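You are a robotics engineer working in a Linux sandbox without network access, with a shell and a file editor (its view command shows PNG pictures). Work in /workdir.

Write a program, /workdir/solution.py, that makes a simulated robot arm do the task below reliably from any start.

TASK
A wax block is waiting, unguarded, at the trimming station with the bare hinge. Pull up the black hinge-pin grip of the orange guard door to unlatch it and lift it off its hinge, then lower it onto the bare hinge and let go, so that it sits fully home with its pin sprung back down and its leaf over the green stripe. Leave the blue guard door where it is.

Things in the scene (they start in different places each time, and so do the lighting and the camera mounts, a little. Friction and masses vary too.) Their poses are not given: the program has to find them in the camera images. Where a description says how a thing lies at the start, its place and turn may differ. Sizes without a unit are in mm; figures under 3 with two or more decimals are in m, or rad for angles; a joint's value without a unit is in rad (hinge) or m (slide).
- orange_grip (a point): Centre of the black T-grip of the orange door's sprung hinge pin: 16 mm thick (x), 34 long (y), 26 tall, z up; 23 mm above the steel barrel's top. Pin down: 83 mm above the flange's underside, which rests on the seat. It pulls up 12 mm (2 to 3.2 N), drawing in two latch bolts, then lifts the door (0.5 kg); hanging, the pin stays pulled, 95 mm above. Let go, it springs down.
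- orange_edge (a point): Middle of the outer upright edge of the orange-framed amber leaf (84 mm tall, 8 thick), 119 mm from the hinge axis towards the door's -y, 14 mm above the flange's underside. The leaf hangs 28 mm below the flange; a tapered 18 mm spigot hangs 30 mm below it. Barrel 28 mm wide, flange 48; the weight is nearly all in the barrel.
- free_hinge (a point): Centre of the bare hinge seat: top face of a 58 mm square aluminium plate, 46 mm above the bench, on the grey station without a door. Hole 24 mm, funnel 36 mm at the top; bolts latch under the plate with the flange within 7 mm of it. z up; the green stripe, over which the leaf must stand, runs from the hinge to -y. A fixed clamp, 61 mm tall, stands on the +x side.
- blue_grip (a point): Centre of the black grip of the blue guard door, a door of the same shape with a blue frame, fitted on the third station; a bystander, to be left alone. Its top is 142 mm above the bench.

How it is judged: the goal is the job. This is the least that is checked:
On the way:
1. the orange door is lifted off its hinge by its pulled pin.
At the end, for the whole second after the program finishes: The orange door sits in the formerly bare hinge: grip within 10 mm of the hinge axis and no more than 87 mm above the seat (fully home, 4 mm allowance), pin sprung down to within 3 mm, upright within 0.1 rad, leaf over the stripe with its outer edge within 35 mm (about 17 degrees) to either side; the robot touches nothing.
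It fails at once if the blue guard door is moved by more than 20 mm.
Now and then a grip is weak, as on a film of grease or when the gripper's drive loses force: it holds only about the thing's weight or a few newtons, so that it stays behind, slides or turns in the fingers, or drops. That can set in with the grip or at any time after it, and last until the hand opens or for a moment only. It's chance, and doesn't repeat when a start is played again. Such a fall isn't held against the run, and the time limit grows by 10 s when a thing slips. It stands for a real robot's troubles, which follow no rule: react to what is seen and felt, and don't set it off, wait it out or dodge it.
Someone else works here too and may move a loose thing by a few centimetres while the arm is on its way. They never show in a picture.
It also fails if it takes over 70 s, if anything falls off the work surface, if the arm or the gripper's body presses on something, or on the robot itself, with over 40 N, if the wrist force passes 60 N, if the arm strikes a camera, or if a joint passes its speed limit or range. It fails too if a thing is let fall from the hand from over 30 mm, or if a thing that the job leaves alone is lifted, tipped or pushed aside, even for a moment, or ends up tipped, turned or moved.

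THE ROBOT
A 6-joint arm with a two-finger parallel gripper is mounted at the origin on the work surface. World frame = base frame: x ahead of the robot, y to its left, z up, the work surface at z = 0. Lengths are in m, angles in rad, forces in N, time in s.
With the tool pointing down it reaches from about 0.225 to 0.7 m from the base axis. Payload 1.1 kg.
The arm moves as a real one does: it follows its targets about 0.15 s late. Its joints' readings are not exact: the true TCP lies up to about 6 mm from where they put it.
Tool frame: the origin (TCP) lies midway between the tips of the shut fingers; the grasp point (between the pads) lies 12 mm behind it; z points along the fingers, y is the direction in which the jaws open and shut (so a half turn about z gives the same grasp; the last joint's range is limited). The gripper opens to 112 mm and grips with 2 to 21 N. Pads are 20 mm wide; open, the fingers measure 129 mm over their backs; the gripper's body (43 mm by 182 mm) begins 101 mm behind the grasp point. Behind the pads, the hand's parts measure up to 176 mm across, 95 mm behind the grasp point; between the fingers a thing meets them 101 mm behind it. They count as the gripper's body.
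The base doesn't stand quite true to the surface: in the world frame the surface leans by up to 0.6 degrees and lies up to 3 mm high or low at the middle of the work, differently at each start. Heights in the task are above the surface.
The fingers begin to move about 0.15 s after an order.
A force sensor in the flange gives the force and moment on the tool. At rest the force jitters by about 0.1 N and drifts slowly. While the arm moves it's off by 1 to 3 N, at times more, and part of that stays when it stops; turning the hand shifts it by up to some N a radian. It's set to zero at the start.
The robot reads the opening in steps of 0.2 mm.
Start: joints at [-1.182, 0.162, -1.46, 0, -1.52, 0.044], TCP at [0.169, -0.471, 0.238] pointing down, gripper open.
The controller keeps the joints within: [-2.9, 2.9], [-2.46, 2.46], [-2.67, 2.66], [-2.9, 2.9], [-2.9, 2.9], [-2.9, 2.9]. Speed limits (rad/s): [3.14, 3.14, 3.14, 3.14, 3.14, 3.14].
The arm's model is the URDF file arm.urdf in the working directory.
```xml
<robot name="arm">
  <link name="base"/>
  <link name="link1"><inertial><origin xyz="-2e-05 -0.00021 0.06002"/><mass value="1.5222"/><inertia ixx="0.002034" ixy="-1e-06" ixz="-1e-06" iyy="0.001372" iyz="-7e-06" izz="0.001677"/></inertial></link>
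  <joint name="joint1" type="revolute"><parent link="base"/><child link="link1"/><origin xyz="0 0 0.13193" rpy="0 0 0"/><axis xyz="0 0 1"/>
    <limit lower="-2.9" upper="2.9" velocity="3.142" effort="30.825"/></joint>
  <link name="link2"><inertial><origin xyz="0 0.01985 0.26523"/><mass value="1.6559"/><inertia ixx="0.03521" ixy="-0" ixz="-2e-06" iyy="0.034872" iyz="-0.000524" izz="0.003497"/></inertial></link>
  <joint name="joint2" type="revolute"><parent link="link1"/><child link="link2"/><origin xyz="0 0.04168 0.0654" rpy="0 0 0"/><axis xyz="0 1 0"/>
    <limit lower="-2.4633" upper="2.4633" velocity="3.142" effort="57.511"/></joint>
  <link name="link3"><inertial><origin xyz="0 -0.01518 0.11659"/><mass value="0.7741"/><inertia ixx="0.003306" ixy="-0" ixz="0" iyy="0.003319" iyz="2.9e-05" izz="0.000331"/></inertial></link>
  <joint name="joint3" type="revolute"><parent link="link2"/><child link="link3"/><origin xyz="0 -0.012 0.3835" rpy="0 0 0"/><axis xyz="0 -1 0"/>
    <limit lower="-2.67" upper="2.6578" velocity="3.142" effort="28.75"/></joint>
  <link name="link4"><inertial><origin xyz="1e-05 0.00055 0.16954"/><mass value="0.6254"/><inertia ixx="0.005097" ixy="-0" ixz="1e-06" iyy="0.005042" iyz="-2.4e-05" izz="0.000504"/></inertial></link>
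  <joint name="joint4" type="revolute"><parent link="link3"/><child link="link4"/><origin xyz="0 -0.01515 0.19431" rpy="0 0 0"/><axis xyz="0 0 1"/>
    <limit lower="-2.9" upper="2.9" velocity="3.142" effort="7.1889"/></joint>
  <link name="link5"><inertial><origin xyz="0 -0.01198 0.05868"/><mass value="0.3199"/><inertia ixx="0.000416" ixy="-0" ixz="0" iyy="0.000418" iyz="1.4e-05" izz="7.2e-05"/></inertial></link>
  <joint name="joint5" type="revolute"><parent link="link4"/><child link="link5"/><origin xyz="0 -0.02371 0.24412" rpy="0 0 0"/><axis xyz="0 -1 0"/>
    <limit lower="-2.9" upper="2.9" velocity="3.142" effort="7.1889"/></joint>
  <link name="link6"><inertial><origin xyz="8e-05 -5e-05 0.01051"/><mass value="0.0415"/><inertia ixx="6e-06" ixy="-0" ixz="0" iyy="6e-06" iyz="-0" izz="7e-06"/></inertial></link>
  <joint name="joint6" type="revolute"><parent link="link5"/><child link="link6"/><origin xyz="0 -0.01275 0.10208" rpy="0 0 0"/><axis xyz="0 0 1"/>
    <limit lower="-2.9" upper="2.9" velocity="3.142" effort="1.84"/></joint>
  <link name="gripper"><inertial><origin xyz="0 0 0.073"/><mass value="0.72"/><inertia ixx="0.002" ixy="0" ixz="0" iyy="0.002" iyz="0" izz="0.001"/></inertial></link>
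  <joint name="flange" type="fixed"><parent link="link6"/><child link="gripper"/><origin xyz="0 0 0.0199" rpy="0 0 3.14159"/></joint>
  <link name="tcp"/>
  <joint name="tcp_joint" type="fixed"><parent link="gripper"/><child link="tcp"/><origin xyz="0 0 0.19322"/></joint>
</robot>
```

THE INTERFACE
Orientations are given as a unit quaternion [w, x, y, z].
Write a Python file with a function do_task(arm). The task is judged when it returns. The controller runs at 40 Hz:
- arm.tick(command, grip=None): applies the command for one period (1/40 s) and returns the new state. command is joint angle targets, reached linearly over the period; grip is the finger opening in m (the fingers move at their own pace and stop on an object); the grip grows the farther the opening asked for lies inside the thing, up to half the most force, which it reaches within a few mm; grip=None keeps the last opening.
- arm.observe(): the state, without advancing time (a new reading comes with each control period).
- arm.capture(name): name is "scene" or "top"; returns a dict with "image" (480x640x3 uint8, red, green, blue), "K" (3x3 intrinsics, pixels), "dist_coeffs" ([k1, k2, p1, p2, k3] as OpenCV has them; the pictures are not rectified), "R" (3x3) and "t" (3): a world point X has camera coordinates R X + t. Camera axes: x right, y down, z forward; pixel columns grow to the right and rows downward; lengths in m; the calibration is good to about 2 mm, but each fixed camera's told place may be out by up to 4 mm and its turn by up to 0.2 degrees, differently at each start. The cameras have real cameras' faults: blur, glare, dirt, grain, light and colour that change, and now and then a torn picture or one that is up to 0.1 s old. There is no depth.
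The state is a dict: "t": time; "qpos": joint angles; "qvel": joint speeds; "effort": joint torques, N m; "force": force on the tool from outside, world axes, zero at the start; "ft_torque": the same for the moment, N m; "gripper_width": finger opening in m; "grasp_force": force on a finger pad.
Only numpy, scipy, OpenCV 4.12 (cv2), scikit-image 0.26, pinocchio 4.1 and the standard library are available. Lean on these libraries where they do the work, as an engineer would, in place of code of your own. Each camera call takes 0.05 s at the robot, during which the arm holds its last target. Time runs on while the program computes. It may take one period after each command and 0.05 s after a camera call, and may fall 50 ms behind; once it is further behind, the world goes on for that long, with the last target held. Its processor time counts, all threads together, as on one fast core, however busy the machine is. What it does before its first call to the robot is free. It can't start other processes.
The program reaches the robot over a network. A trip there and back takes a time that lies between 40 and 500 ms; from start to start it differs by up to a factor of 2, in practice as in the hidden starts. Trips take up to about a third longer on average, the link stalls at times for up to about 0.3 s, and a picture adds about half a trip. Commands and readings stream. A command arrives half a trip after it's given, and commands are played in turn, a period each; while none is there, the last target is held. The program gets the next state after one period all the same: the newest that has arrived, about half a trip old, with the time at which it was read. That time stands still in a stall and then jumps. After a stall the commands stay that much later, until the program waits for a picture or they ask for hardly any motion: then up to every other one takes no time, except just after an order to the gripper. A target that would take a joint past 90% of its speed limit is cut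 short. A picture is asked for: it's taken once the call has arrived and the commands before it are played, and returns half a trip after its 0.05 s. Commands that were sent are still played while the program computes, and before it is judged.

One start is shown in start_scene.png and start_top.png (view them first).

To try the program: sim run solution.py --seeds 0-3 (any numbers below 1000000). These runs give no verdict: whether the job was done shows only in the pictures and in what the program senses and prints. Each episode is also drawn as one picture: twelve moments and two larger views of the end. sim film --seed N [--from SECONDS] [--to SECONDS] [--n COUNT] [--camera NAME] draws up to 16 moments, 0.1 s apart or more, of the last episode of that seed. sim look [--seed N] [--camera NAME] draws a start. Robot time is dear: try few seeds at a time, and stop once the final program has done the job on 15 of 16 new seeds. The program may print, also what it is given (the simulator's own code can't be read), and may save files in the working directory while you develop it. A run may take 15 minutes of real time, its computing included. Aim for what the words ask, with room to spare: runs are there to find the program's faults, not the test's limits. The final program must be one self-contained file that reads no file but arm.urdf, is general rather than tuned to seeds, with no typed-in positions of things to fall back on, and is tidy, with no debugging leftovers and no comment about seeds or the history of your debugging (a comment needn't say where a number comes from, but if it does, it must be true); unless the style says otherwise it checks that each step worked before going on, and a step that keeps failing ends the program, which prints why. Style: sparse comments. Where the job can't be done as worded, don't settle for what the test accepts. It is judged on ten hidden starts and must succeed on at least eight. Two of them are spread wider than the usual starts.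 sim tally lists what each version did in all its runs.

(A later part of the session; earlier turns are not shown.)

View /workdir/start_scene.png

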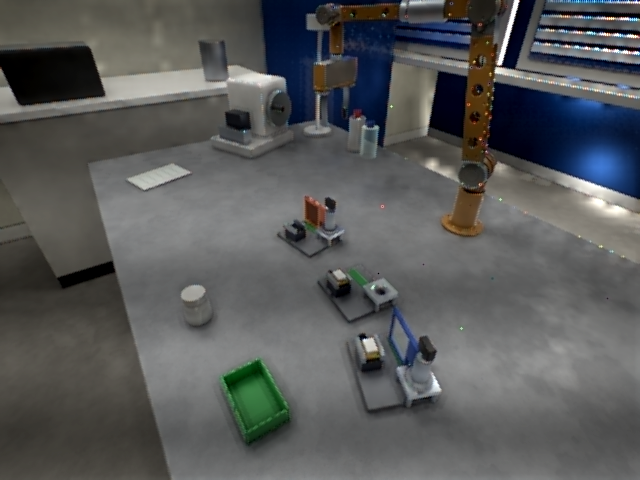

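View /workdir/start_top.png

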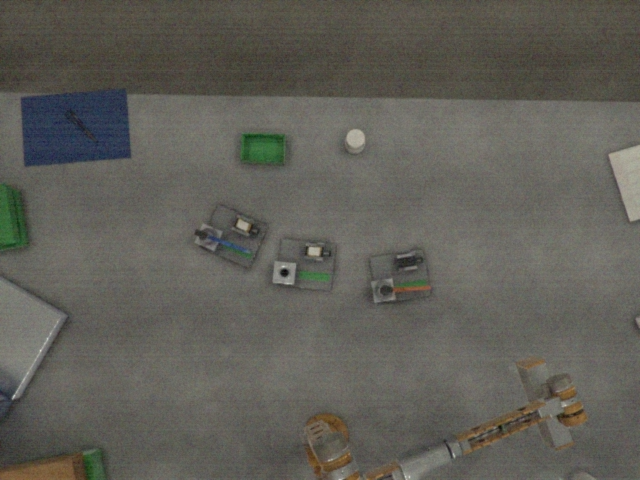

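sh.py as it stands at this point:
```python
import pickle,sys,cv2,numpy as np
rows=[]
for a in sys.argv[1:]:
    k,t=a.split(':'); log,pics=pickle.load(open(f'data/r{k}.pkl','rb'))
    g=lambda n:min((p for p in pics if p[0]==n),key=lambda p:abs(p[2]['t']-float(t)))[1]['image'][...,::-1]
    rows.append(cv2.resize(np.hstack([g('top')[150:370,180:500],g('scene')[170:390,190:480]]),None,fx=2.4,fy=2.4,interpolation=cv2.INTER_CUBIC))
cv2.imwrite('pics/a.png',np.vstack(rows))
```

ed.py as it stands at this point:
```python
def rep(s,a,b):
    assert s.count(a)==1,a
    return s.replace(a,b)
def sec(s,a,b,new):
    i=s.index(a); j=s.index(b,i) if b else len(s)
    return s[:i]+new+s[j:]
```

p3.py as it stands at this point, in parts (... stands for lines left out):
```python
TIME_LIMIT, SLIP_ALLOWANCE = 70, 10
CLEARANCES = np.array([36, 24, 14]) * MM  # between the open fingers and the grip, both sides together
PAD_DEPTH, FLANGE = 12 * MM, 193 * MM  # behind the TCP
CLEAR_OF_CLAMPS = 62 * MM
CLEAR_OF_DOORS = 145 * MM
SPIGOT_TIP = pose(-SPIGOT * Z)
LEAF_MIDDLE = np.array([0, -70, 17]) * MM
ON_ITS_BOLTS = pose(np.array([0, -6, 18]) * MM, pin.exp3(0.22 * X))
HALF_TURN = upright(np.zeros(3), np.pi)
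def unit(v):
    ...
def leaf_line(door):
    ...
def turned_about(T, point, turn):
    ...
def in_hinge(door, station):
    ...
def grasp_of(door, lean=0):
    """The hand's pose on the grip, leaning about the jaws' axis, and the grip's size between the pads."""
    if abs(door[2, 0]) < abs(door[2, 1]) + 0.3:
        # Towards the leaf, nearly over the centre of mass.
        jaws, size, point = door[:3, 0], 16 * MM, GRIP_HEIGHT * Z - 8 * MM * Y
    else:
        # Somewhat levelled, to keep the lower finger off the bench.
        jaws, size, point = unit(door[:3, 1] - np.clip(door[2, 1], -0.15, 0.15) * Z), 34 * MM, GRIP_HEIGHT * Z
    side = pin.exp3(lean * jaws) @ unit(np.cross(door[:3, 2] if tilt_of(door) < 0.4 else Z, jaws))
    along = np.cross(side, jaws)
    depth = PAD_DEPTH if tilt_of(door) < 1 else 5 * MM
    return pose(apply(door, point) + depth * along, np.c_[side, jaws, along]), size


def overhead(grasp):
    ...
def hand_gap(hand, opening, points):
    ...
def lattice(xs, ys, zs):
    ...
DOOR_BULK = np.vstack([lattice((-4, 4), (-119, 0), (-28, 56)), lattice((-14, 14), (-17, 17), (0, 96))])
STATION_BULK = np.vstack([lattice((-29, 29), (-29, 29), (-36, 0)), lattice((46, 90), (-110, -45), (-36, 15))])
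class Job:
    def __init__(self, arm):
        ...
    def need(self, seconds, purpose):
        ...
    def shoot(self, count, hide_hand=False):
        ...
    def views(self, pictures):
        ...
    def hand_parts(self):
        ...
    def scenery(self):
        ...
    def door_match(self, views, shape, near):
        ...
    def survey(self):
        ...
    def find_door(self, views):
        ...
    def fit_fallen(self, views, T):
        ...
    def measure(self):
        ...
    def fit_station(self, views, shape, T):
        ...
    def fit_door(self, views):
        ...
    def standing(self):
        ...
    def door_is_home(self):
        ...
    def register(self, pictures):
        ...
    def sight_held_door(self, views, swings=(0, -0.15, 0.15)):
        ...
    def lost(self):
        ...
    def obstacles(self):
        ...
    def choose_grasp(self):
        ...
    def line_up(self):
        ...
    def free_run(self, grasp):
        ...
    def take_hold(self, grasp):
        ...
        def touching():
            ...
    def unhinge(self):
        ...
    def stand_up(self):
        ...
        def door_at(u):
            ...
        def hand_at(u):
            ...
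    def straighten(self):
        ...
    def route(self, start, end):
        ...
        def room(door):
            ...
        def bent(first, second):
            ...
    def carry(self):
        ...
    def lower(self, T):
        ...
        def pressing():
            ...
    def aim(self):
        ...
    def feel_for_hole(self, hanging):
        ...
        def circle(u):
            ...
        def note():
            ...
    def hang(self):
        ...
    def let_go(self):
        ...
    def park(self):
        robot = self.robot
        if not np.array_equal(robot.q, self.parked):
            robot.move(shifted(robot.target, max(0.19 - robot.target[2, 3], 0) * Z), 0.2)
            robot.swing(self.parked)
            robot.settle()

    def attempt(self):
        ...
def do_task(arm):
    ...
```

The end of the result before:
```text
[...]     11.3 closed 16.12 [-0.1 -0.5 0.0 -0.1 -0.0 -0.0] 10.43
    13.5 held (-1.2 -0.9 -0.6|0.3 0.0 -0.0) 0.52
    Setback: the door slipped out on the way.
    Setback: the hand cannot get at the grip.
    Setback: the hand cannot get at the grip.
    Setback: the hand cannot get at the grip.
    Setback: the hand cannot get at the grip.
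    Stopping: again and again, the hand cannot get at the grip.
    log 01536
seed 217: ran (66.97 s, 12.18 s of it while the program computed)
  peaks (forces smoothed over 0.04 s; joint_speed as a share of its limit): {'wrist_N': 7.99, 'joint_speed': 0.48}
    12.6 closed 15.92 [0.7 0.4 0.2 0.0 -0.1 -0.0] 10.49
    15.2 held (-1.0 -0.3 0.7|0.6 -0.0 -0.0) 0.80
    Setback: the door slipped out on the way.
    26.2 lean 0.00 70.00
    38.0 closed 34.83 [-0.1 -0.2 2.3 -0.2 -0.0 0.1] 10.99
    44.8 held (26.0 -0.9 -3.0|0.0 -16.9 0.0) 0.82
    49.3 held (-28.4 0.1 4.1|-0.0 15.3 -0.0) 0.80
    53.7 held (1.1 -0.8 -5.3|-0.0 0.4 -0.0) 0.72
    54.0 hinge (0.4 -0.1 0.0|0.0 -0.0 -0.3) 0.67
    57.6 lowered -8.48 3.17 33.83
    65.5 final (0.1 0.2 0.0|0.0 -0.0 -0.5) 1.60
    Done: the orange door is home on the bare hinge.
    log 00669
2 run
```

```bash
cd /workdir; grep -E "fallen|src" o1.txt | head -3| cut -c1-220; python3 sh.py 00021:20 01536:20
```

View /workdir/pics/a.png

```text
    7.6 src (455.3 -249.9 47.8|0.0 -0.0 -6.4) hinge (468.8 -31.6 47.3|0.0 0.0 9.8) door (455.8 -248.6 47.8|0.0 -0.0 -6.9)
    23.7 fallen (419.4 14.2 45.3|-1.2 52.9 -0.0) (409.2 5.6 21.9|7.4 -96.5 37.5) (363.5 -66.2 15.9|-79.5 60.4 33.9) (409.4 10.3 30.5|15.3 -51.8 19.4) 0.27 0.27 0.43 0.26
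    24.7 src (454.3 -249.0 50.1|0.0 -0.0 -6.5) hinge (467.9 -32.5 46.8|0.0 0.0 10.4) door (367.8 -67.4 18.2|-80.3 57.4 31.3)
```

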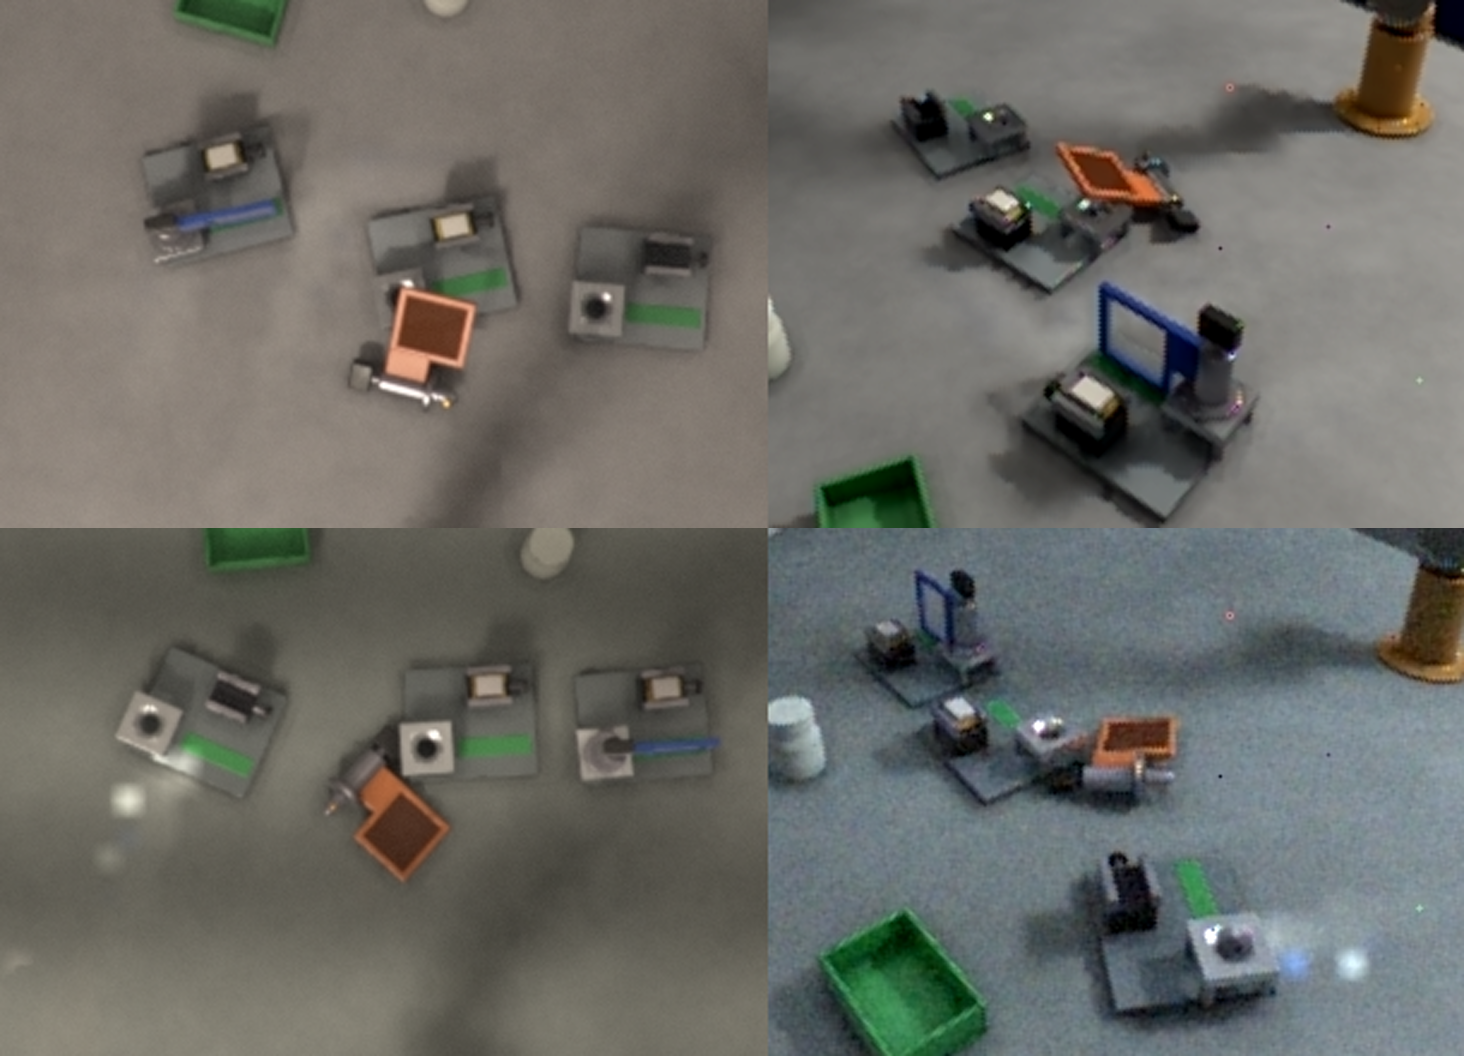

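```bash
cd /workdir; python3 - <<'E'
from ed import *
s=open('p3.py').read()
s=rep(s,'if abs(door[2, 0]) < abs(door[2, 1]) + 0.3:','if abs(door[2, 0]) < 0.68:')
s=rep(s,'''        # Somewhat levelled, to keep the lower finger off the bench.
        jaws, size, point = unit(door[:3, 1] - np.clip(door[2, 1], -0.15, 0.15) * Z),''','''        # The door lies on its side: level jaws keep both fingers off the bench.
        jaws, size, point = unit(door[:3, 1] * (1, 1, 0)),''')
s=rep(s,'np.array_equal','np.allclose')
open('p3.py','w').write(s)
E
cat > moved.py <<'E'

_m=Job.measure; _cc=Job.carry
def _mm(self):
    _m(self)
    if not hasattr(self,'_x'):
        self._x=1; d=np.array([.025,-.02,0]); self.source=shifted(self.source,d); self.door=shifted(self.door,d)
def _c2(self):
    if not hasattr(self,'_y'):
        self._y=1; self.hinge=shifted(self.hinge,np.array([-.02,-.025,0]))
    _cc(self)
Job.measure=_mm; Job.carry=_c2
E
cat p1.py p2.py p3.py dev.py > run.py; cat run.py drop.py > rund.py; cat run.py moved.py > runv.py
(sim run rund.py --seeds 212-212; sim run rund.py --seeds 219-220; sim run runv.py --seeds 221-221) > o1.txt; grep -vE "drawn|perched|offset|lean 0 |route|printed|seated\?| src |gap|fallen" o1.txt | cut -c1-210
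cat p1.py p2.py p3.py | grep -v "^ *dbg(" > solution.py; sed -n '/---- The job/,$p' solution.py; awk 'length>120' solution.py
```

```text
seed 212: ran (63.53 s, 11.87 s of it while the program computed)
  peaks (forces smoothed over 0.04 s; joint_speed as a share of its limit): {'wrist_N': 14.42, 'joint_speed': 0.63}
    7.6 recheck (0.0 -0.0 0.0|0.0 -0.0 -0.1) 0.77
    10.8 closed 16.12 [0.6 -0.2 0.2 -0.0 -0.1 -0.0] 10.42
    13.4 held (-1.1 1.5 3.1|1.2 0.0 -0.0) 0.72
    Setback: the door slipped out on the way.
    24.9 lean 0.00 58.00
    31.1 recheck (-0.1 0.5 0.2|-0.0 -0.0 -0.0) 0.58
    39.0 touched (0.0 0.0 -15.4|0.0 -0.0 0.1)
    39.7 closed 33.83 [-0.2 -0.3 -0.7 -0.0 0.0 0.0] 10.47
    47.0 held (-3.5 -4.9 -7.0|-0.0 3.6 0.0) 0.78
    50.7 held (-1.3 -0.9 -0.5|-0.0 1.6 0.0) 0.71
    50.8 hinge (-0.2 -2.1 0.0|0.0 0.0 0.4) 0.51
    54.6 lowered -9.47 3.13 33.03
    62.0 final (-4.3 2.2 0.0|0.0 0.0 8.0) 1.42
    Done: the orange door is home on the bare hinge.
    log 00021
1 run
seed 219: stopped at 70.00 s: out of time (70.0 s, 12.78 s of it while the program computed)
  peaks (forces smoothed over 0.04 s; joint_speed as a share of its limit): {'wrist_N': 5.11, 'joint_speed': 0.64}
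    10.4 recheck (0.2 0.3 0.0|0.0 -0.0 -0.2) 0.69
    13.6 closed 15.92 [0.2 -0.0 0.5 -0.0 -0.1 -0.0] 10.45
    16.4 held (-0.5 0.3 -0.0|0.2 0.0 -0.0) 0.62
    Setback: the door slipped out on the way.
    27.3 lean 0.00 70.00
    34.4 recheck (0.1 -0.1 0.6|0.5 0.0 -0.1) 0.63
    40.5 closed 35.02 [0.8 0.6 1.7 0.2 -0.2 0.0] 11.09
    48.6 held (24.3 0.7 -4.4|0.0 -14.2 0.0) 0.86
    53.3 held (-18.7 -0.4 2.2|-0.0 11.0 -0.0) 0.83
    57.6 held (1.7 -0.7 -2.4|0.0 -2.0 0.0) 0.83
    57.9 hinge (-0.5 0.3 0.0|0.0 0.0 0.1) 0.60
    61.6 lowered -9.29 2.21 33.83
    log 00365
seed 220: ran (61.62 s, 12.72 s of it while the program computed)
  peaks (forces smoothed over 0.04 s; joint_speed as a share of its limit): {'wrist_N': 17.16, 'joint_speed': 0.4}
    9.4 recheck (-0.0 0.0 0.0|0.0 -0.0 -0.0) 0.64
    12.4 closed 15.92 [0.5 0.6 0.7 0.0 -0.0 0.0] 10.45
    14.8 held (0.1 -1.2 1.0|-0.2 0.0 0.0) 0.67
    Setback: the door slipped out on the way.
    25.9 lean 0.00 70.00
    32.2 recheck (-0.0 -0.4 0.0|-0.0 0.0 0.0) 0.51
    37.8 touched (0.0 -0.0 -6.0|0.0 -0.1 -0.0)
    38.6 closed 34.83 [-0.2 0.1 -0.8 0.0 0.0 0.0] 10.50
    45.9 held (10.1 -0.4 -4.7|-0.0 -6.7 0.0) 0.72
    49.3 held (1.4 -0.3 -1.1|-0.0 -0.3 0.0) 0.73
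    49.6 hinge (0.7 -1.2 0.0|0.0 0.0 0.1) 0.65
    53.3 lowered -9.03 3.73 33.83
    60.1 final (-1.3 -0.4 0.0|0.0 -0.0 -0.2) 1.45
    Done: the orange door is home on the bare hinge.
    log 00602
2 run
seed 221: ran (56.54 s, 19.8 s of it while the program computed)
  peaks (forces smoothed over 0.04 s; joint_speed as a share of its limit): {'wrist_N': 6.08, 'joint_speed': 0.4}
    9.2 recheck (-5.3 -23.4 0.0|0.0 0.0 7.1) 0.18
    Setback: the door is not where it was.
    Setback: the hand cannot get at the grip.
    30.8 recheck (0.0 -0.0 0.0|0.0 -0.0 -0.0) 0.58
    33.9 closed 16.12 [0.9 -0.1 0.2 -0.1 -0.1 -0.0] 10.43
    36.5 held (-1.5 -3.4 -1.1|-1.6 -0.0 0.0) 0.59
    40.8 held (-4.3 0.6 0.7|1.2 0.0 -0.0) 0.77
    42.9 hinge (22.0 21.3 0.0|0.0 0.0 0.6) 0.58
    47.2 lowered -9.70 2.93 15.92
    55.1 final (0.6 1.0 0.0|0.0 0.0 0.8) 1.44
    Done: the orange door is home on the bare hinge.
    log 03480
1 run
# ---- The job. ----

TIME_LIMIT, SLIP_ALLOWANCE = 70, 10
CLEARANCES = np.array([36, 24, 14]) * MM  # between the open fingers and the grip, both sides together
PAD_DEPTH, FLANGE = 12 * MM, 193 * MM  # behind the TCP
CLEAR_OF_CLAMPS = 62 * MM
CLEAR_OF_DOORS = 145 * MM
SPIGOT_TIP = pose(-SPIGOT * Z)
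LEAF_MIDDLE = np.array([0, -70, 17]) * MM
ON_ITS_BOLTS = pose(np.array([0, -6, 18]) * MM, pin.exp3(0.22 * X))
HALF_TURN = upright(np.zeros(3), np.pi)


def unit(v):
    return v / (np.linalg.norm(v) + 1e-12)


def leaf_line(door):
    return apply(door, np.outer(np.linspace(-LEAF, 20 * MM, 8), Y))[:, :2]


def turned_about(T, point, turn):
    return pose(point, pin.exp3(turn)) @ shifted(T, -point)


def in_hinge(door, station):
    offset = relative(station, door)
    return apart(door, station) < 16 * MM and -12 * MM < offset[2, 3] < 28 * MM and tilt_of(offset) < 0.4


def grasp_of(door, lean=0):
    """The hand's pose on the grip, leaning about the jaws' axis, and the grip's size between the pads."""
    if abs(door[2, 0]) < 0.68:
        # Towards the leaf, nearly over the centre of mass.
        jaws, size, point = door[:3, 0], 16 * MM, GRIP_HEIGHT * Z - 8 * MM * Y
    else:
        # The door lies on its side: level jaws keep both fingers off the bench.
        jaws, size, point = unit(door[:3, 1] * (1, 1, 0)), 34 * MM, GRIP_HEIGHT * Z
    side = pin.exp3(lean * jaws) @ unit(np.cross(door[:3, 2] if tilt_of(door) < 0.4 else Z, jaws))
    along = np.cross(side, jaws)
    depth = PAD_DEPTH if tilt_of(door) < 1 else 5 * MM
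    return pose(apply(door, point) + depth * along, np.c_[side, jaws, along]), size


def overhead(grasp):
    backed = grasp @ pose(-65 * MM * Z)
    return shifted(backed, max(0.18 - backed[2, 3], 0) * Z)


def hand_gap(hand, opening, points):
    """The least distance from some points to the open hand, taken as boxes."""
    local = apply(np.linalg.inv(hand), points) / MM
    local[:, 1] = np.abs(local[:, 1])
    w = opening / MM / 2
    boxes = [((-10, w, -45), (10, w + 8, 4)), ((-10, w, -113), (10, w + 12, -45)), ((-22, 0, -190), (22, 91, -107))]
    return min(np.linalg.norm(local - np.clip(local, low, high), axis=1).min() for low, high in boxes) * MM


def lattice(xs, ys, zs):
    return np.stack(np.meshgrid(*(np.linspace(*r, 10) for r in (xs, ys, zs))), -1).reshape(-1, 3) * MM


DOOR_BULK = np.vstack([lattice((-4, 4), (-119, 0), (-28, 56)), lattice((-14, 14), (-17, 17), (0, 96))])
STATION_BULK = np.vstack([lattice((-29, 29), (-29, 29), (-36, 0)), lattice((46, 90), (-110, -45), (-36, 15))])


class Job:
    def __init__(self, arm):
        self.robot = Robot(arm)
        self.parked = self.robot.q
        self.offsets = {"top": np.zeros(3), "scene": np.zeros(3)}
        self.overview = None
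        self.source = self.hinge = self.blue = self.door = None
        self.held = None  # the hanging door in the hand's frame
        self.size = 0  # of the grip, between the pads
        self.opening = 0
        self.at_grip = False
        self.nudge = np.zeros(3)  # correction of the aim, found by touch
        self.time_limit = TIME_LIMIT

    def need(self, seconds, purpose):
        if self.robot.arm.observe()["t"] + seconds > self.time_limit:
            raise OutOfTime(f"no time is left to {purpose}")

    def shoot(self, count, hide_hand=False):
        shots = {name: [self.robot.arm.capture(name) for _ in range(count)] for name in self.offsets}
        return shots, self.robot.spheres(hide_hand)

    def views(self, pictures):
        shots, arm = pictures
        views = [View(shots[name], offset) for name, offset in self.offsets.items()]
        for view in views:
            view.hide(*arm)
        return views

    def hand_parts(self):
        return rigid(finger_shape(self.robot.width), HAND_BODY)

    def scenery(self):
        return [(EMPTY_STATION, self.source), (WAX_STATION, self.hinge),
                (WAX_STATION, self.blue), (FITTED_DOOR, self.blue)]

    def door_match(self, views, shape, near):
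        return Match(views, rigid(shape), near, self.scenery(), self.hand_parts()(self.robot.hand))

    def survey(self):
        self.overview = self.shoot(2, hide_hand=True)
        views = self.views(self.overview)
        if self.hinge is None:
            self.source = self.door = find_station(views, "orange", rigid(EMPTY_STATION, FITTED_DOOR))
            self.blue = find_station(views, "blue", rigid(WAX_STATION, FITTED_DOOR), [self.source])
            self.hinge = find_station(views, "green", rigid(WAX_STATION), [self.source, self.blue])
        else:
            self.find_door(views)
            self.measure()

    def find_door(self, views):
        blobs = [p for p in views[0].blobs("orange", 30 * MM, reach=1.0) if np.ptp(p, axis=0).max() < 0.17]
        if not blobs:
            raise Setback("the orange door is not seen")
        middle = min((p.mean(0) for p in blobs), key=lambda p: np.linalg.norm(p - apply(self.door, LEAF_MIDDLE)))
        seated = [shifted(T, 0, a * Z) @ rest for T in (self.source, self.hinge)
                  for a in np.arange(-0.6, 0.61, 0.12) for rest in (np.eye(4), ON_ITS_BOLTS)
                  if np.linalg.norm((apply(T, LEAF_MIDDLE) - middle)[:2]) < 60 * MM]
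        if seated:
            start = max(seated, key=Match(views, rigid(FITTED_DOOR), seated, self.scenery()).score)
            match = Match(views, rigid(FITTED_DOOR), [start], self.scenery())
            door = match.refine(start, turns=(X, Y, Z))
            if any(in_hinge(door, T) for T in (self.source, self.hinge)) and match.score(door) > 0.42:
                self.door = door
                return
        turns = [pin.exp3(yaw * Z) @ pin.exp3(lean * Y) for yaw in np.arange(16) * np.pi / 8
                 for lean in (-1.65, -0.9, 0, 0.9, 1.65)]
        fallen = [pose(middle - R @ LEAF_MIDDLE + 25 * MM * R[2, 2] * Z, R) for R in turns]
        match = Match(views, rigid(LOOSE_DOOR), fallen, self.scenery())
        fits = [self.fit_fallen(views, T) for T in sorted(fallen, key=match.score)[-4:]]
        door = max(fits, key=match.score)
        if match.score(door) < 0.25:
            raise Setback("the way the door lies is not clear")
        self.door = door

    def fit_fallen(self, views, T):
        return Match(views, rigid(LOOSE_DOOR), [T], self.scenery(), margin=8).refine(T, turns=(X, Y, Z))

    def measure(self):
        """Refit the stations and the door to the overview, in both cameras at once."""
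        views = self.views(self.overview)
        self.fit_door(views)
        self.source = self.fit_station(views, EMPTY_STATION, self.source)
        self.hinge = self.fit_station(views, WAX_STATION, self.hinge)
        self.fit_door(views)

    def fit_station(self, views, shape, T):
        blue, offset = (FITTED_DOOR, self.blue), relative(T, self.door)
        if in_hinge(self.door, T) and offset[2, 3] < 6 * MM:
            turn = upright(np.zeros(3), yaw_of(offset))
            return track_station(views, lambda P: [(shape, P), (FITTED_DOOR, P @ turn)], T, [blue])[1]
        return track_station(views, rigid(shape), T, [blue, (FITTED_DOOR, self.door)])[1]

    def fit_door(self, views):
        if not self.standing():
            self.door = self.fit_fallen(views, self.door)
            return
        station = min(self.source, self.hinge, key=lambda T: apart(T, self.door))
        match = Match(views, rigid(FITTED_DOOR), [self.door], self.scenery())
        perched = match.refine(self.door)
        seated = match.refine(upright(station[:3, 3], yaw_of(perched)), shifts=(X, Y))
        self.door = perched if match.score(perched) > match.score(seated) + 0.04 else seated

    def standing(self):
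        return in_hinge(self.door, self.source) or in_hinge(self.door, self.hinge)

    def door_is_home(self):
        if not in_hinge(self.door, self.hinge):
            return False
        offset = relative(self.hinge, self.door)
        match = Match(self.views(self.overview), rigid(GRIP_SPACE), [self.door], self.scenery(), margin=3)
        down, up = (np.sum(match.residual([*self.scenery(), (shape, self.door)]) ** 2)
                    for shape in (FITTED_DOOR, UNLATCHED_DOOR))
        seated = offset[2, 3] < 6 * MM and apart(self.door, self.hinge) < 8 * MM and tilt_of(offset) < 0.08
        return seated and abs(yaw_of(offset)) < 0.15 and 0.9 * down <= up

    def register(self, pictures):
        shots, arm = pictures
        for name in shots:
            view = View(shots[name])
            view.hide(*arm)
            offset = camera_offset(view, self.hand_parts(), self.robot.hand)
            if offset is not None:
                self.offsets[name] = offset

    def sight_held_door(self, views, swings=(0, -0.15, 0.15)):
        """Where the door hangs, allowing for its having slid or swung between the pads."""
        expected, jaws = self.robot.hand @ self.held, self.robot.hand[:3, 1]
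        grip = (GRIP_HEIGHT + PIN_TRAVEL) * Z
        near = [turned_about(expected, apply(expected, grip), a * jaws) @ pose(-slide * MM * Z)
                for a in swings for slide in (0, 8, 16, 24)]
        start = max(near, key=self.door_match(views, HANGING_DOOR, near).score)
        match = self.door_match(views, HANGING_DOOR, [start])
        door = match.refine(start, turns=(jaws,), pivot=grip, tether=5)
        return door if match.score(door) > 0.25 else expected

    def lost(self):
        return self.robot.width < self.size - 6 * MM

    def obstacles(self):
        return np.vstack([apply(T, STATION_BULK) for T in (self.source, self.hinge, self.blue)])

    def choose_grasp(self):
        """The grasp with room around the hand, little lean, and the last joint far from its stops."""
        over_hinge, obstacles = grasp_of(self.hinge)[0], self.obstacles()
        leans = (0,) if self.standing() else np.arange(-0.75, 0.76, 0.25)
        options = []
        for lean, half_turn in product(leans, (np.eye(4), HALF_TURN)):
            grasp, self.size = grasp_of(self.door, lean)
            grasp = grasp @ half_turn
            jaws = self.hinge[:3, :3] @ relative(self.door, grasp)[:3, 1] @ over_hinge[:3, :3]
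            at_hinge = over_hinge @ upright(np.zeros(3), np.arctan2(-jaws[0], jaws[1]))
            postures = [self.robot.posture(T) for T in (grasp, overhead(grasp), at_hinge)]
            if any(q is None for q in postures):
                continue
            strain = abs(lean) + 0.1 * max(abs(q[5]) for q in postures)
            for narrowing, opening in enumerate(self.size + CLEARANCES):
                gap = hand_gap(grasp, opening, obstacles)
                if gap > 0 and hand_gap(grasp, opening, apply(self.blue, DOOR_BULK)) > 14 * MM:
                    cost = strain + 0.5 * narrowing ** 2 + 4 * max(0, 1 - gap / (8 * MM))
                    options.append((cost, lean, grasp, opening))
        if not options:
            raise Setback("the hand cannot get at the grip")
        return min(options, key=lambda option: option[0])[1:]

    def line_up(self):
        """Hover over the grip and measure it against the hand; returns the grasp."""
        robot = self.robot
        lean, grasp, self.opening = self.choose_grasp()
        robot.tick(self.opening)
        robot.swing(robot.posture(overhead(grasp)))
        if not self.standing():
            robot.move(grasp @ pose(85 * MM / grasp[2, 2] * Z))
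        robot.settle()
        pictures = self.shoot(2)
        self.register(pictures)
        self.measure()
        match = self.door_match(self.views(pictures), FITTED_DOOR, [self.door])
        seen = match.refine(self.door, shifts=(X, Y))
        if match.score(seen) < 0.25 or np.abs(leaf_line(seen) - leaf_line(self.door)).max() > 10 * MM:
            raise Setback("the door is not where it was")

        grasp, size = grasp_of(self.door, lean)
        if size != self.size:
            raise Setback("the door lies otherwise than it seemed")
        return grasp if grasp[:3, 1] @ robot.target[:3, 1] > 0 else grasp @ HALF_TURN

    def free_run(self, grasp):
        """The last pose on the way to the grasp at which the open fingers are sure to touch nothing."""
        tips = np.array(list(product((-10 * MM, 10 * MM), np.array([-1, 1]) * (self.opening / 2 + 8 * MM), (0,))))
        floor, obstacles = self.hinge[2, 3] - SEAT_HEIGHT + 28 * MM, self.obstacles()
        for back in np.arange(64, -1, -2) * MM:
            hand = grasp @ pose(-back * Z)
            if apply(hand, tips)[:, 2].min() < floor or hand_gap(hand, self.opening, obstacles) < 5 * MM:
                break
        return hand

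    def take_hold(self, grasp):
        robot = self.robot
        self.at_grip = True
        empty = robot.wrench()

        def touching():
            return robot.wrench(2)[2] - empty[2] > 5

        robot.move(grasp @ pose(-55 * MM * Z), 0.08)
        if not (robot.move(self.free_run(grasp), 0.04, touching) and robot.creep(grasp, 0.006, touching)):
            robot.move(robot.hand @ pose(-2 * MM * Z))
            robot.settle()
            if relative(robot.target, grasp)[2, 3] > 16 * MM:
                raise Setback("the fingers met something on the way to the grip")
        robot.grip(0)
        if robot.width > self.size + 6 * MM and self.standing():  # the tips have caught the barrel
            robot.grip(self.opening)
            robot.move(robot.target @ pose(-7 * MM * Z))
            self.door = self.door @ pose(7 * MM * Z)
            robot.grip(0)
        if abs(robot.width - self.size) > 4 * MM:
            raise Setback("the fingers did not close on the grip")

    def unhinge(self):
        robot = self.robot
        grasp = robot.target
        self.held = relative(grasp, self.door @ pose(-PIN_TRAVEL * Z))
        # The hold is checked with the spigot still in its hole, where the door can be set back.
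        robot.move(shifted(grasp, (PIN_TRAVEL + 18 * MM) * Z), 0.035, self.lost)
        robot.settle()
        if self.lost():
            raise Setback("the door stayed behind")
        slip = relative(robot.hand @ self.held, self.sight_held_door(self.views(self.shoot(1))))
        if slip[2, 3] < -7 * MM or tilt_of(slip) > 0.2 or robot.states[-1]["grasp_force"] < 6:
            if not self.lost():
                self.lower(grasp)
            self.held = None
            raise Setback("the grip does not hold the door")
        if not robot.move(shifted(grasp, (PIN_TRAVEL + CLEAR_OF_CLAMPS) * Z), 0.08, self.lost):
            raise Setback("the door slipped out as it was lifted")

    def stand_up(self):
        """Raise a fallen door on its spigot, letting it swivel between the pads, then lift it and turn it."""
        robot = self.robot
        grasp, resting = robot.target, robot.wrench()
        x, y, _ = relative(self.door, grasp)[:3, 1]
        squared_up = (np.arctan2(y, x) + np.pi / 4) % (np.pi / 2) - np.pi / 4
        door = self.door @ upright(np.zeros(3), squared_up)
        turn = tilt_of(door) * unit(np.cross(door[:3, 2], Z))
        foot = (door @ SPIGOT_TIP)[:3, 3]
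        pads = apply(relative(door, grasp), -PAD_DEPTH * Z)
        pads[:2] = np.clip(pads[:2], -4 * MM, 4 * MM)
        pivot = apply(relative(grasp, door), pads)
        floor = apply(door, LOOSE_DOOR.points)[:, 2].min()
        jaws = unit(pin.exp3(turn) @ grasp[:3, 1] * (1, 1, 0))
        level = pose(np.zeros(3), np.c_[np.cross(Z, jaws), jaws, -Z])

        def door_at(u):
            T = turned_about(door, foot, u * turn)
            return shifted(T, (floor - apply(T, LOOSE_DOOR.points)[:, 2].min()) * Z)

        def hand_at(u):
            return pose(apply(door_at(u), pads), between(grasp, level, u)[:3, :3]) @ pose(-pivot)

        robot.follow(hand_at, 3.0, lambda: self.lost() or np.linalg.norm((robot.wrench(2) - resting)[:3]) > 20)
        self.held = relative(hand_at(1), door_at(1) @ pose(-PIN_TRAVEL * Z))
        near_blue = cdist([foot[:2]], leaf_line(self.blue)).min() < LEAF + 60 * MM
        height = self.hinge[2, 3] + (CLEAR_OF_DOORS if near_blue else CLEAR_OF_CLAMPS)
        robot.move(shifted(level, np.r_[robot.target[:2, 3], height - (level @ self.held)[2, 3]]), 0.08, self.lost)
        if self.lost():
            raise Setback("the door slipped out as it was raised")
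        goal = robot.posture(pose(robot.target[:3, 3], (self.hinge @ np.linalg.inv(self.held))[:3, :3]))
        if goal is not None:
            robot.swing(goal)
        self.straighten()

    def straighten(self):
        """If the door hangs too askew for the arm to right it at the hinge, tip it further so that it swivels."""
        robot = self.robot
        for tries_left in (2, 1, 0):
            robot.settle()
            door = self.sight_held_door(self.views(self.shoot(1)), np.arange(-0.9, 0.91, 0.15))
            self.held = relative(robot.hand, door)
            over_hinge = shifted(self.hinge, (CLEAR_OF_CLAMPS + 15 * MM) * Z) @ np.linalg.inv(self.held)
            if not tries_left or robot.posture(over_hinge) is not None:
                return
            level, turn = robot.target, tilt_of(door) * unit(np.cross(Z, door[:3, 2]))
            robot.move(turned_about(level, level[:3, 3], turn), spin=0.4)
            robot.settle()
            robot.move(level, spin=0.4)

    def route(self, start, end):
        """A low path for the door over the open bench on the robot's side, giving the blue door room."""
        a, b = start[:3, 3], end[:3, 3]
        inward = -(a + b) * (1, 1, 0) / np.linalg.norm((a + b)[:2])

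        def room(door):
            return cdist(leaf_line(door), leaf_line(self.blue)).min()

        def bent(first, second):
            curve = BPoly(np.array([a, a + first * inward, b + second * inward, b])[:, None], [0, 1])
            return lambda u: pose(curve(u), between(start, end, ease(u))[:3, :3])

        wanted = min(room(start) - 5 * MM, room(end) - 5 * MM, 100 * MM)
        bends = min(0.13, apart(start, end)) + np.arange(0, 0.3, 0.07)
        best = (0, None, None)
        for pair in sorted(product(bends, bends), key=sum):
            path = bent(*pair)
            doors = [path(u) for u in np.linspace(0, 1, 40)]
            gap = min(map(room, doors))
            if gap > best[0] and all(np.linalg.norm(T[:2, 3]) > min(0.24, np.linalg.norm(a[:2]) - 0.06) for T in doors):
                best = gap, path, sum(map(apart, doors, doors[1:]))
            if best[0] > max(wanted, 18 * MM):
                break
        if best[0] <= 18 * MM:
            raise Setback("there is no way past the blue door")
        return best[1:]

    def carry(self):
        robot = self.robot
        path, length = self.route(robot.target @ self.held, shifted(self.hinge, CLEAR_OF_CLAMPS * Z))
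        hand = np.linalg.inv(self.held)
        if not (robot.follow(lambda u: path(u) @ hand, 0.7 + length / 0.3, self.lost) and robot.settle(self.lost)):
            raise Setback("the door slipped out on the way")

    def lower(self, T):
        """Go down to T, or until the hand presses on the door; returns the load taken off the hand."""
        robot = self.robot
        hanging = robot.wrench()[2]

        def pressing():
            return robot.wrench(2)[2] - hanging > 7 or self.lost()

        arrived = robot.creep(T, 0.02, pressing)
        relief = robot.wrench(4)[2] - hanging
        if not arrived:
            robot.move(robot.hand)
            robot.settle()
        return relief

    def aim(self):
        """Sight the door over the hinge; returns the hand's pose with the door home."""
        robot = self.robot
        for may_straighten in (True, False):
            views = self.views(self.shoot(1))
            door = self.sight_held_door(views)
            self.held = relative(robot.hand, door)
            if tilt_of(door) < 0.11 or not may_straighten:
                break
            self.carry()
        before = [(FITTED_DOOR, self.blue), (HANGING_DOOR, door), *self.hand_parts()(robot.hand)]
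        score, hinge = track_station(views, rigid(WAX_STATION), self.hinge, before, shifts=(X, Y))
        if score > 0.35:
            self.hinge = hinge
        # A slight tilt is kept: the door would only swing back, and the seat straightens it.
        home = pose(self.hinge[:3, 3] + self.nudge, pin.exp3(yaw_of(relative(door, self.hinge)) * Z) @ door[:3, :3])
        return home @ np.linalg.inv(self.held)

    def feel_for_hole(self, hanging):
        """Stir the caught spigot in the funnel; returns the direction in which it is pushed and sinks."""
        robot = self.robot
        centre = shifted(robot.target, 7 * MM * Z)
        lever = (centre @ self.held @ SPIGOT_TIP)[:3, 3] - apply(centre, -FLANGE * Z)
        felt = []

        def circle(u):
            radius = 6 * MM * min(1, 12 * u, 12 * (1 - u))
            return shifted(centre, radius * pin.exp3(4.4 * np.pi * u * Z)[:, 0])

        def note():
            felt.append(np.r_[robot.hand[:3, 3], robot.wrench(1) - hanging])
            return self.lost()

        robot.move(centre)
        robot.settle()
        robot.follow(circle, 2.2, note)
        place, force, moment = np.split(np.array(felt), 3, axis=1)
        # The moment gives the sideways push with less noise than the force does.
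        push = np.cross(moment.mean(0) - np.cross(lever, force[:, 2].mean() * Z), Z) / lever[2]
        downhill = -(force[:, 2:] * (place - place.mean(0))).mean(0) / (3 * MM)
        return unit((push + downhill) * (1, 1, 0))

    def hang(self):
        robot = self.robot
        home = self.aim()
        axis = (home @ self.held)[:3, 2]
        hanging = robot.wrench()
        robot.move(shifted(home, (SPIGOT + 14 * MM) * axis), 0.035, self.lost)
        relief = self.lower(shifted(home, -10 * MM * axis))
        if relief < 1.5 and not self.lost():
            self.lower(shifted(home, -17 * MM * axis))
        short = robot.hand[2, 3] - home[2, 3]
        if self.lost():
            raise Setback("the door slipped out over the hinge")
        if short > -2 * MM:
            self.nudge = self.nudge + 5 * MM * self.feel_for_hole(hanging)
            robot.move(shifted(home, (SPIGOT + 14 * MM) * axis), 0.06)
            raise Setback("the spigot caught in the funnel")
        self.door, self.held = self.hinge, None

    def let_go(self):
        robot = self.robot
        robot.grip(self.opening)
        self.at_grip = False
        robot.move(robot.target @ pose(-np.clip(0.2 - robot.target[2, 3], 0, 45 * MM) * Z), 0.08)

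    def park(self):
        robot = self.robot
        if not np.allclose(robot.q, self.parked):
            robot.move(shifted(robot.target, max(0.19 - robot.target[2, 3], 0) * Z), 0.2)
            robot.swing(self.parked)
            robot.settle()

    def attempt(self):
        """Take the job on from wherever it stands. Returns True once the door is seen to be home."""
        if self.held is not None and self.lost():
            self.door, self.held = self.robot.hand @ self.held, None
            self.time_limit = TIME_LIMIT + SLIP_ALLOWANCE
        if self.held is None:
            if self.at_grip:
                self.let_go()
            self.need(12, "check where the door is")
            self.park()
            self.survey()
            if self.door_is_home():
                return True
            self.need(18, "move the door, which is not home")
            self.take_hold(self.line_up())
            if self.standing():
                self.unhinge()
            else:
                self.stand_up()
        self.need(6, "hang the door")
        self.carry()
        self.hang()
        self.let_go()
        return False


def do_task(arm):
    job = Job(arm)
    outcomes = Counter()
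    while max(outcomes.values(), default=0) < 4:
        try:
            if job.attempt():
                print("Done: the orange door is home on the bare hinge.")
                return
            outcomes["the door does not stay home"] += 1
        except Setback as setback:
            print(f"Setback: {setback}.")
            outcomes[str(setback)] += 1
        except OutOfTime as why:
            print(f"Stopping: {why}.")
            return
    print(f"Stopping: again and again, {outcomes.most_common(1)[0][0]}.")
```

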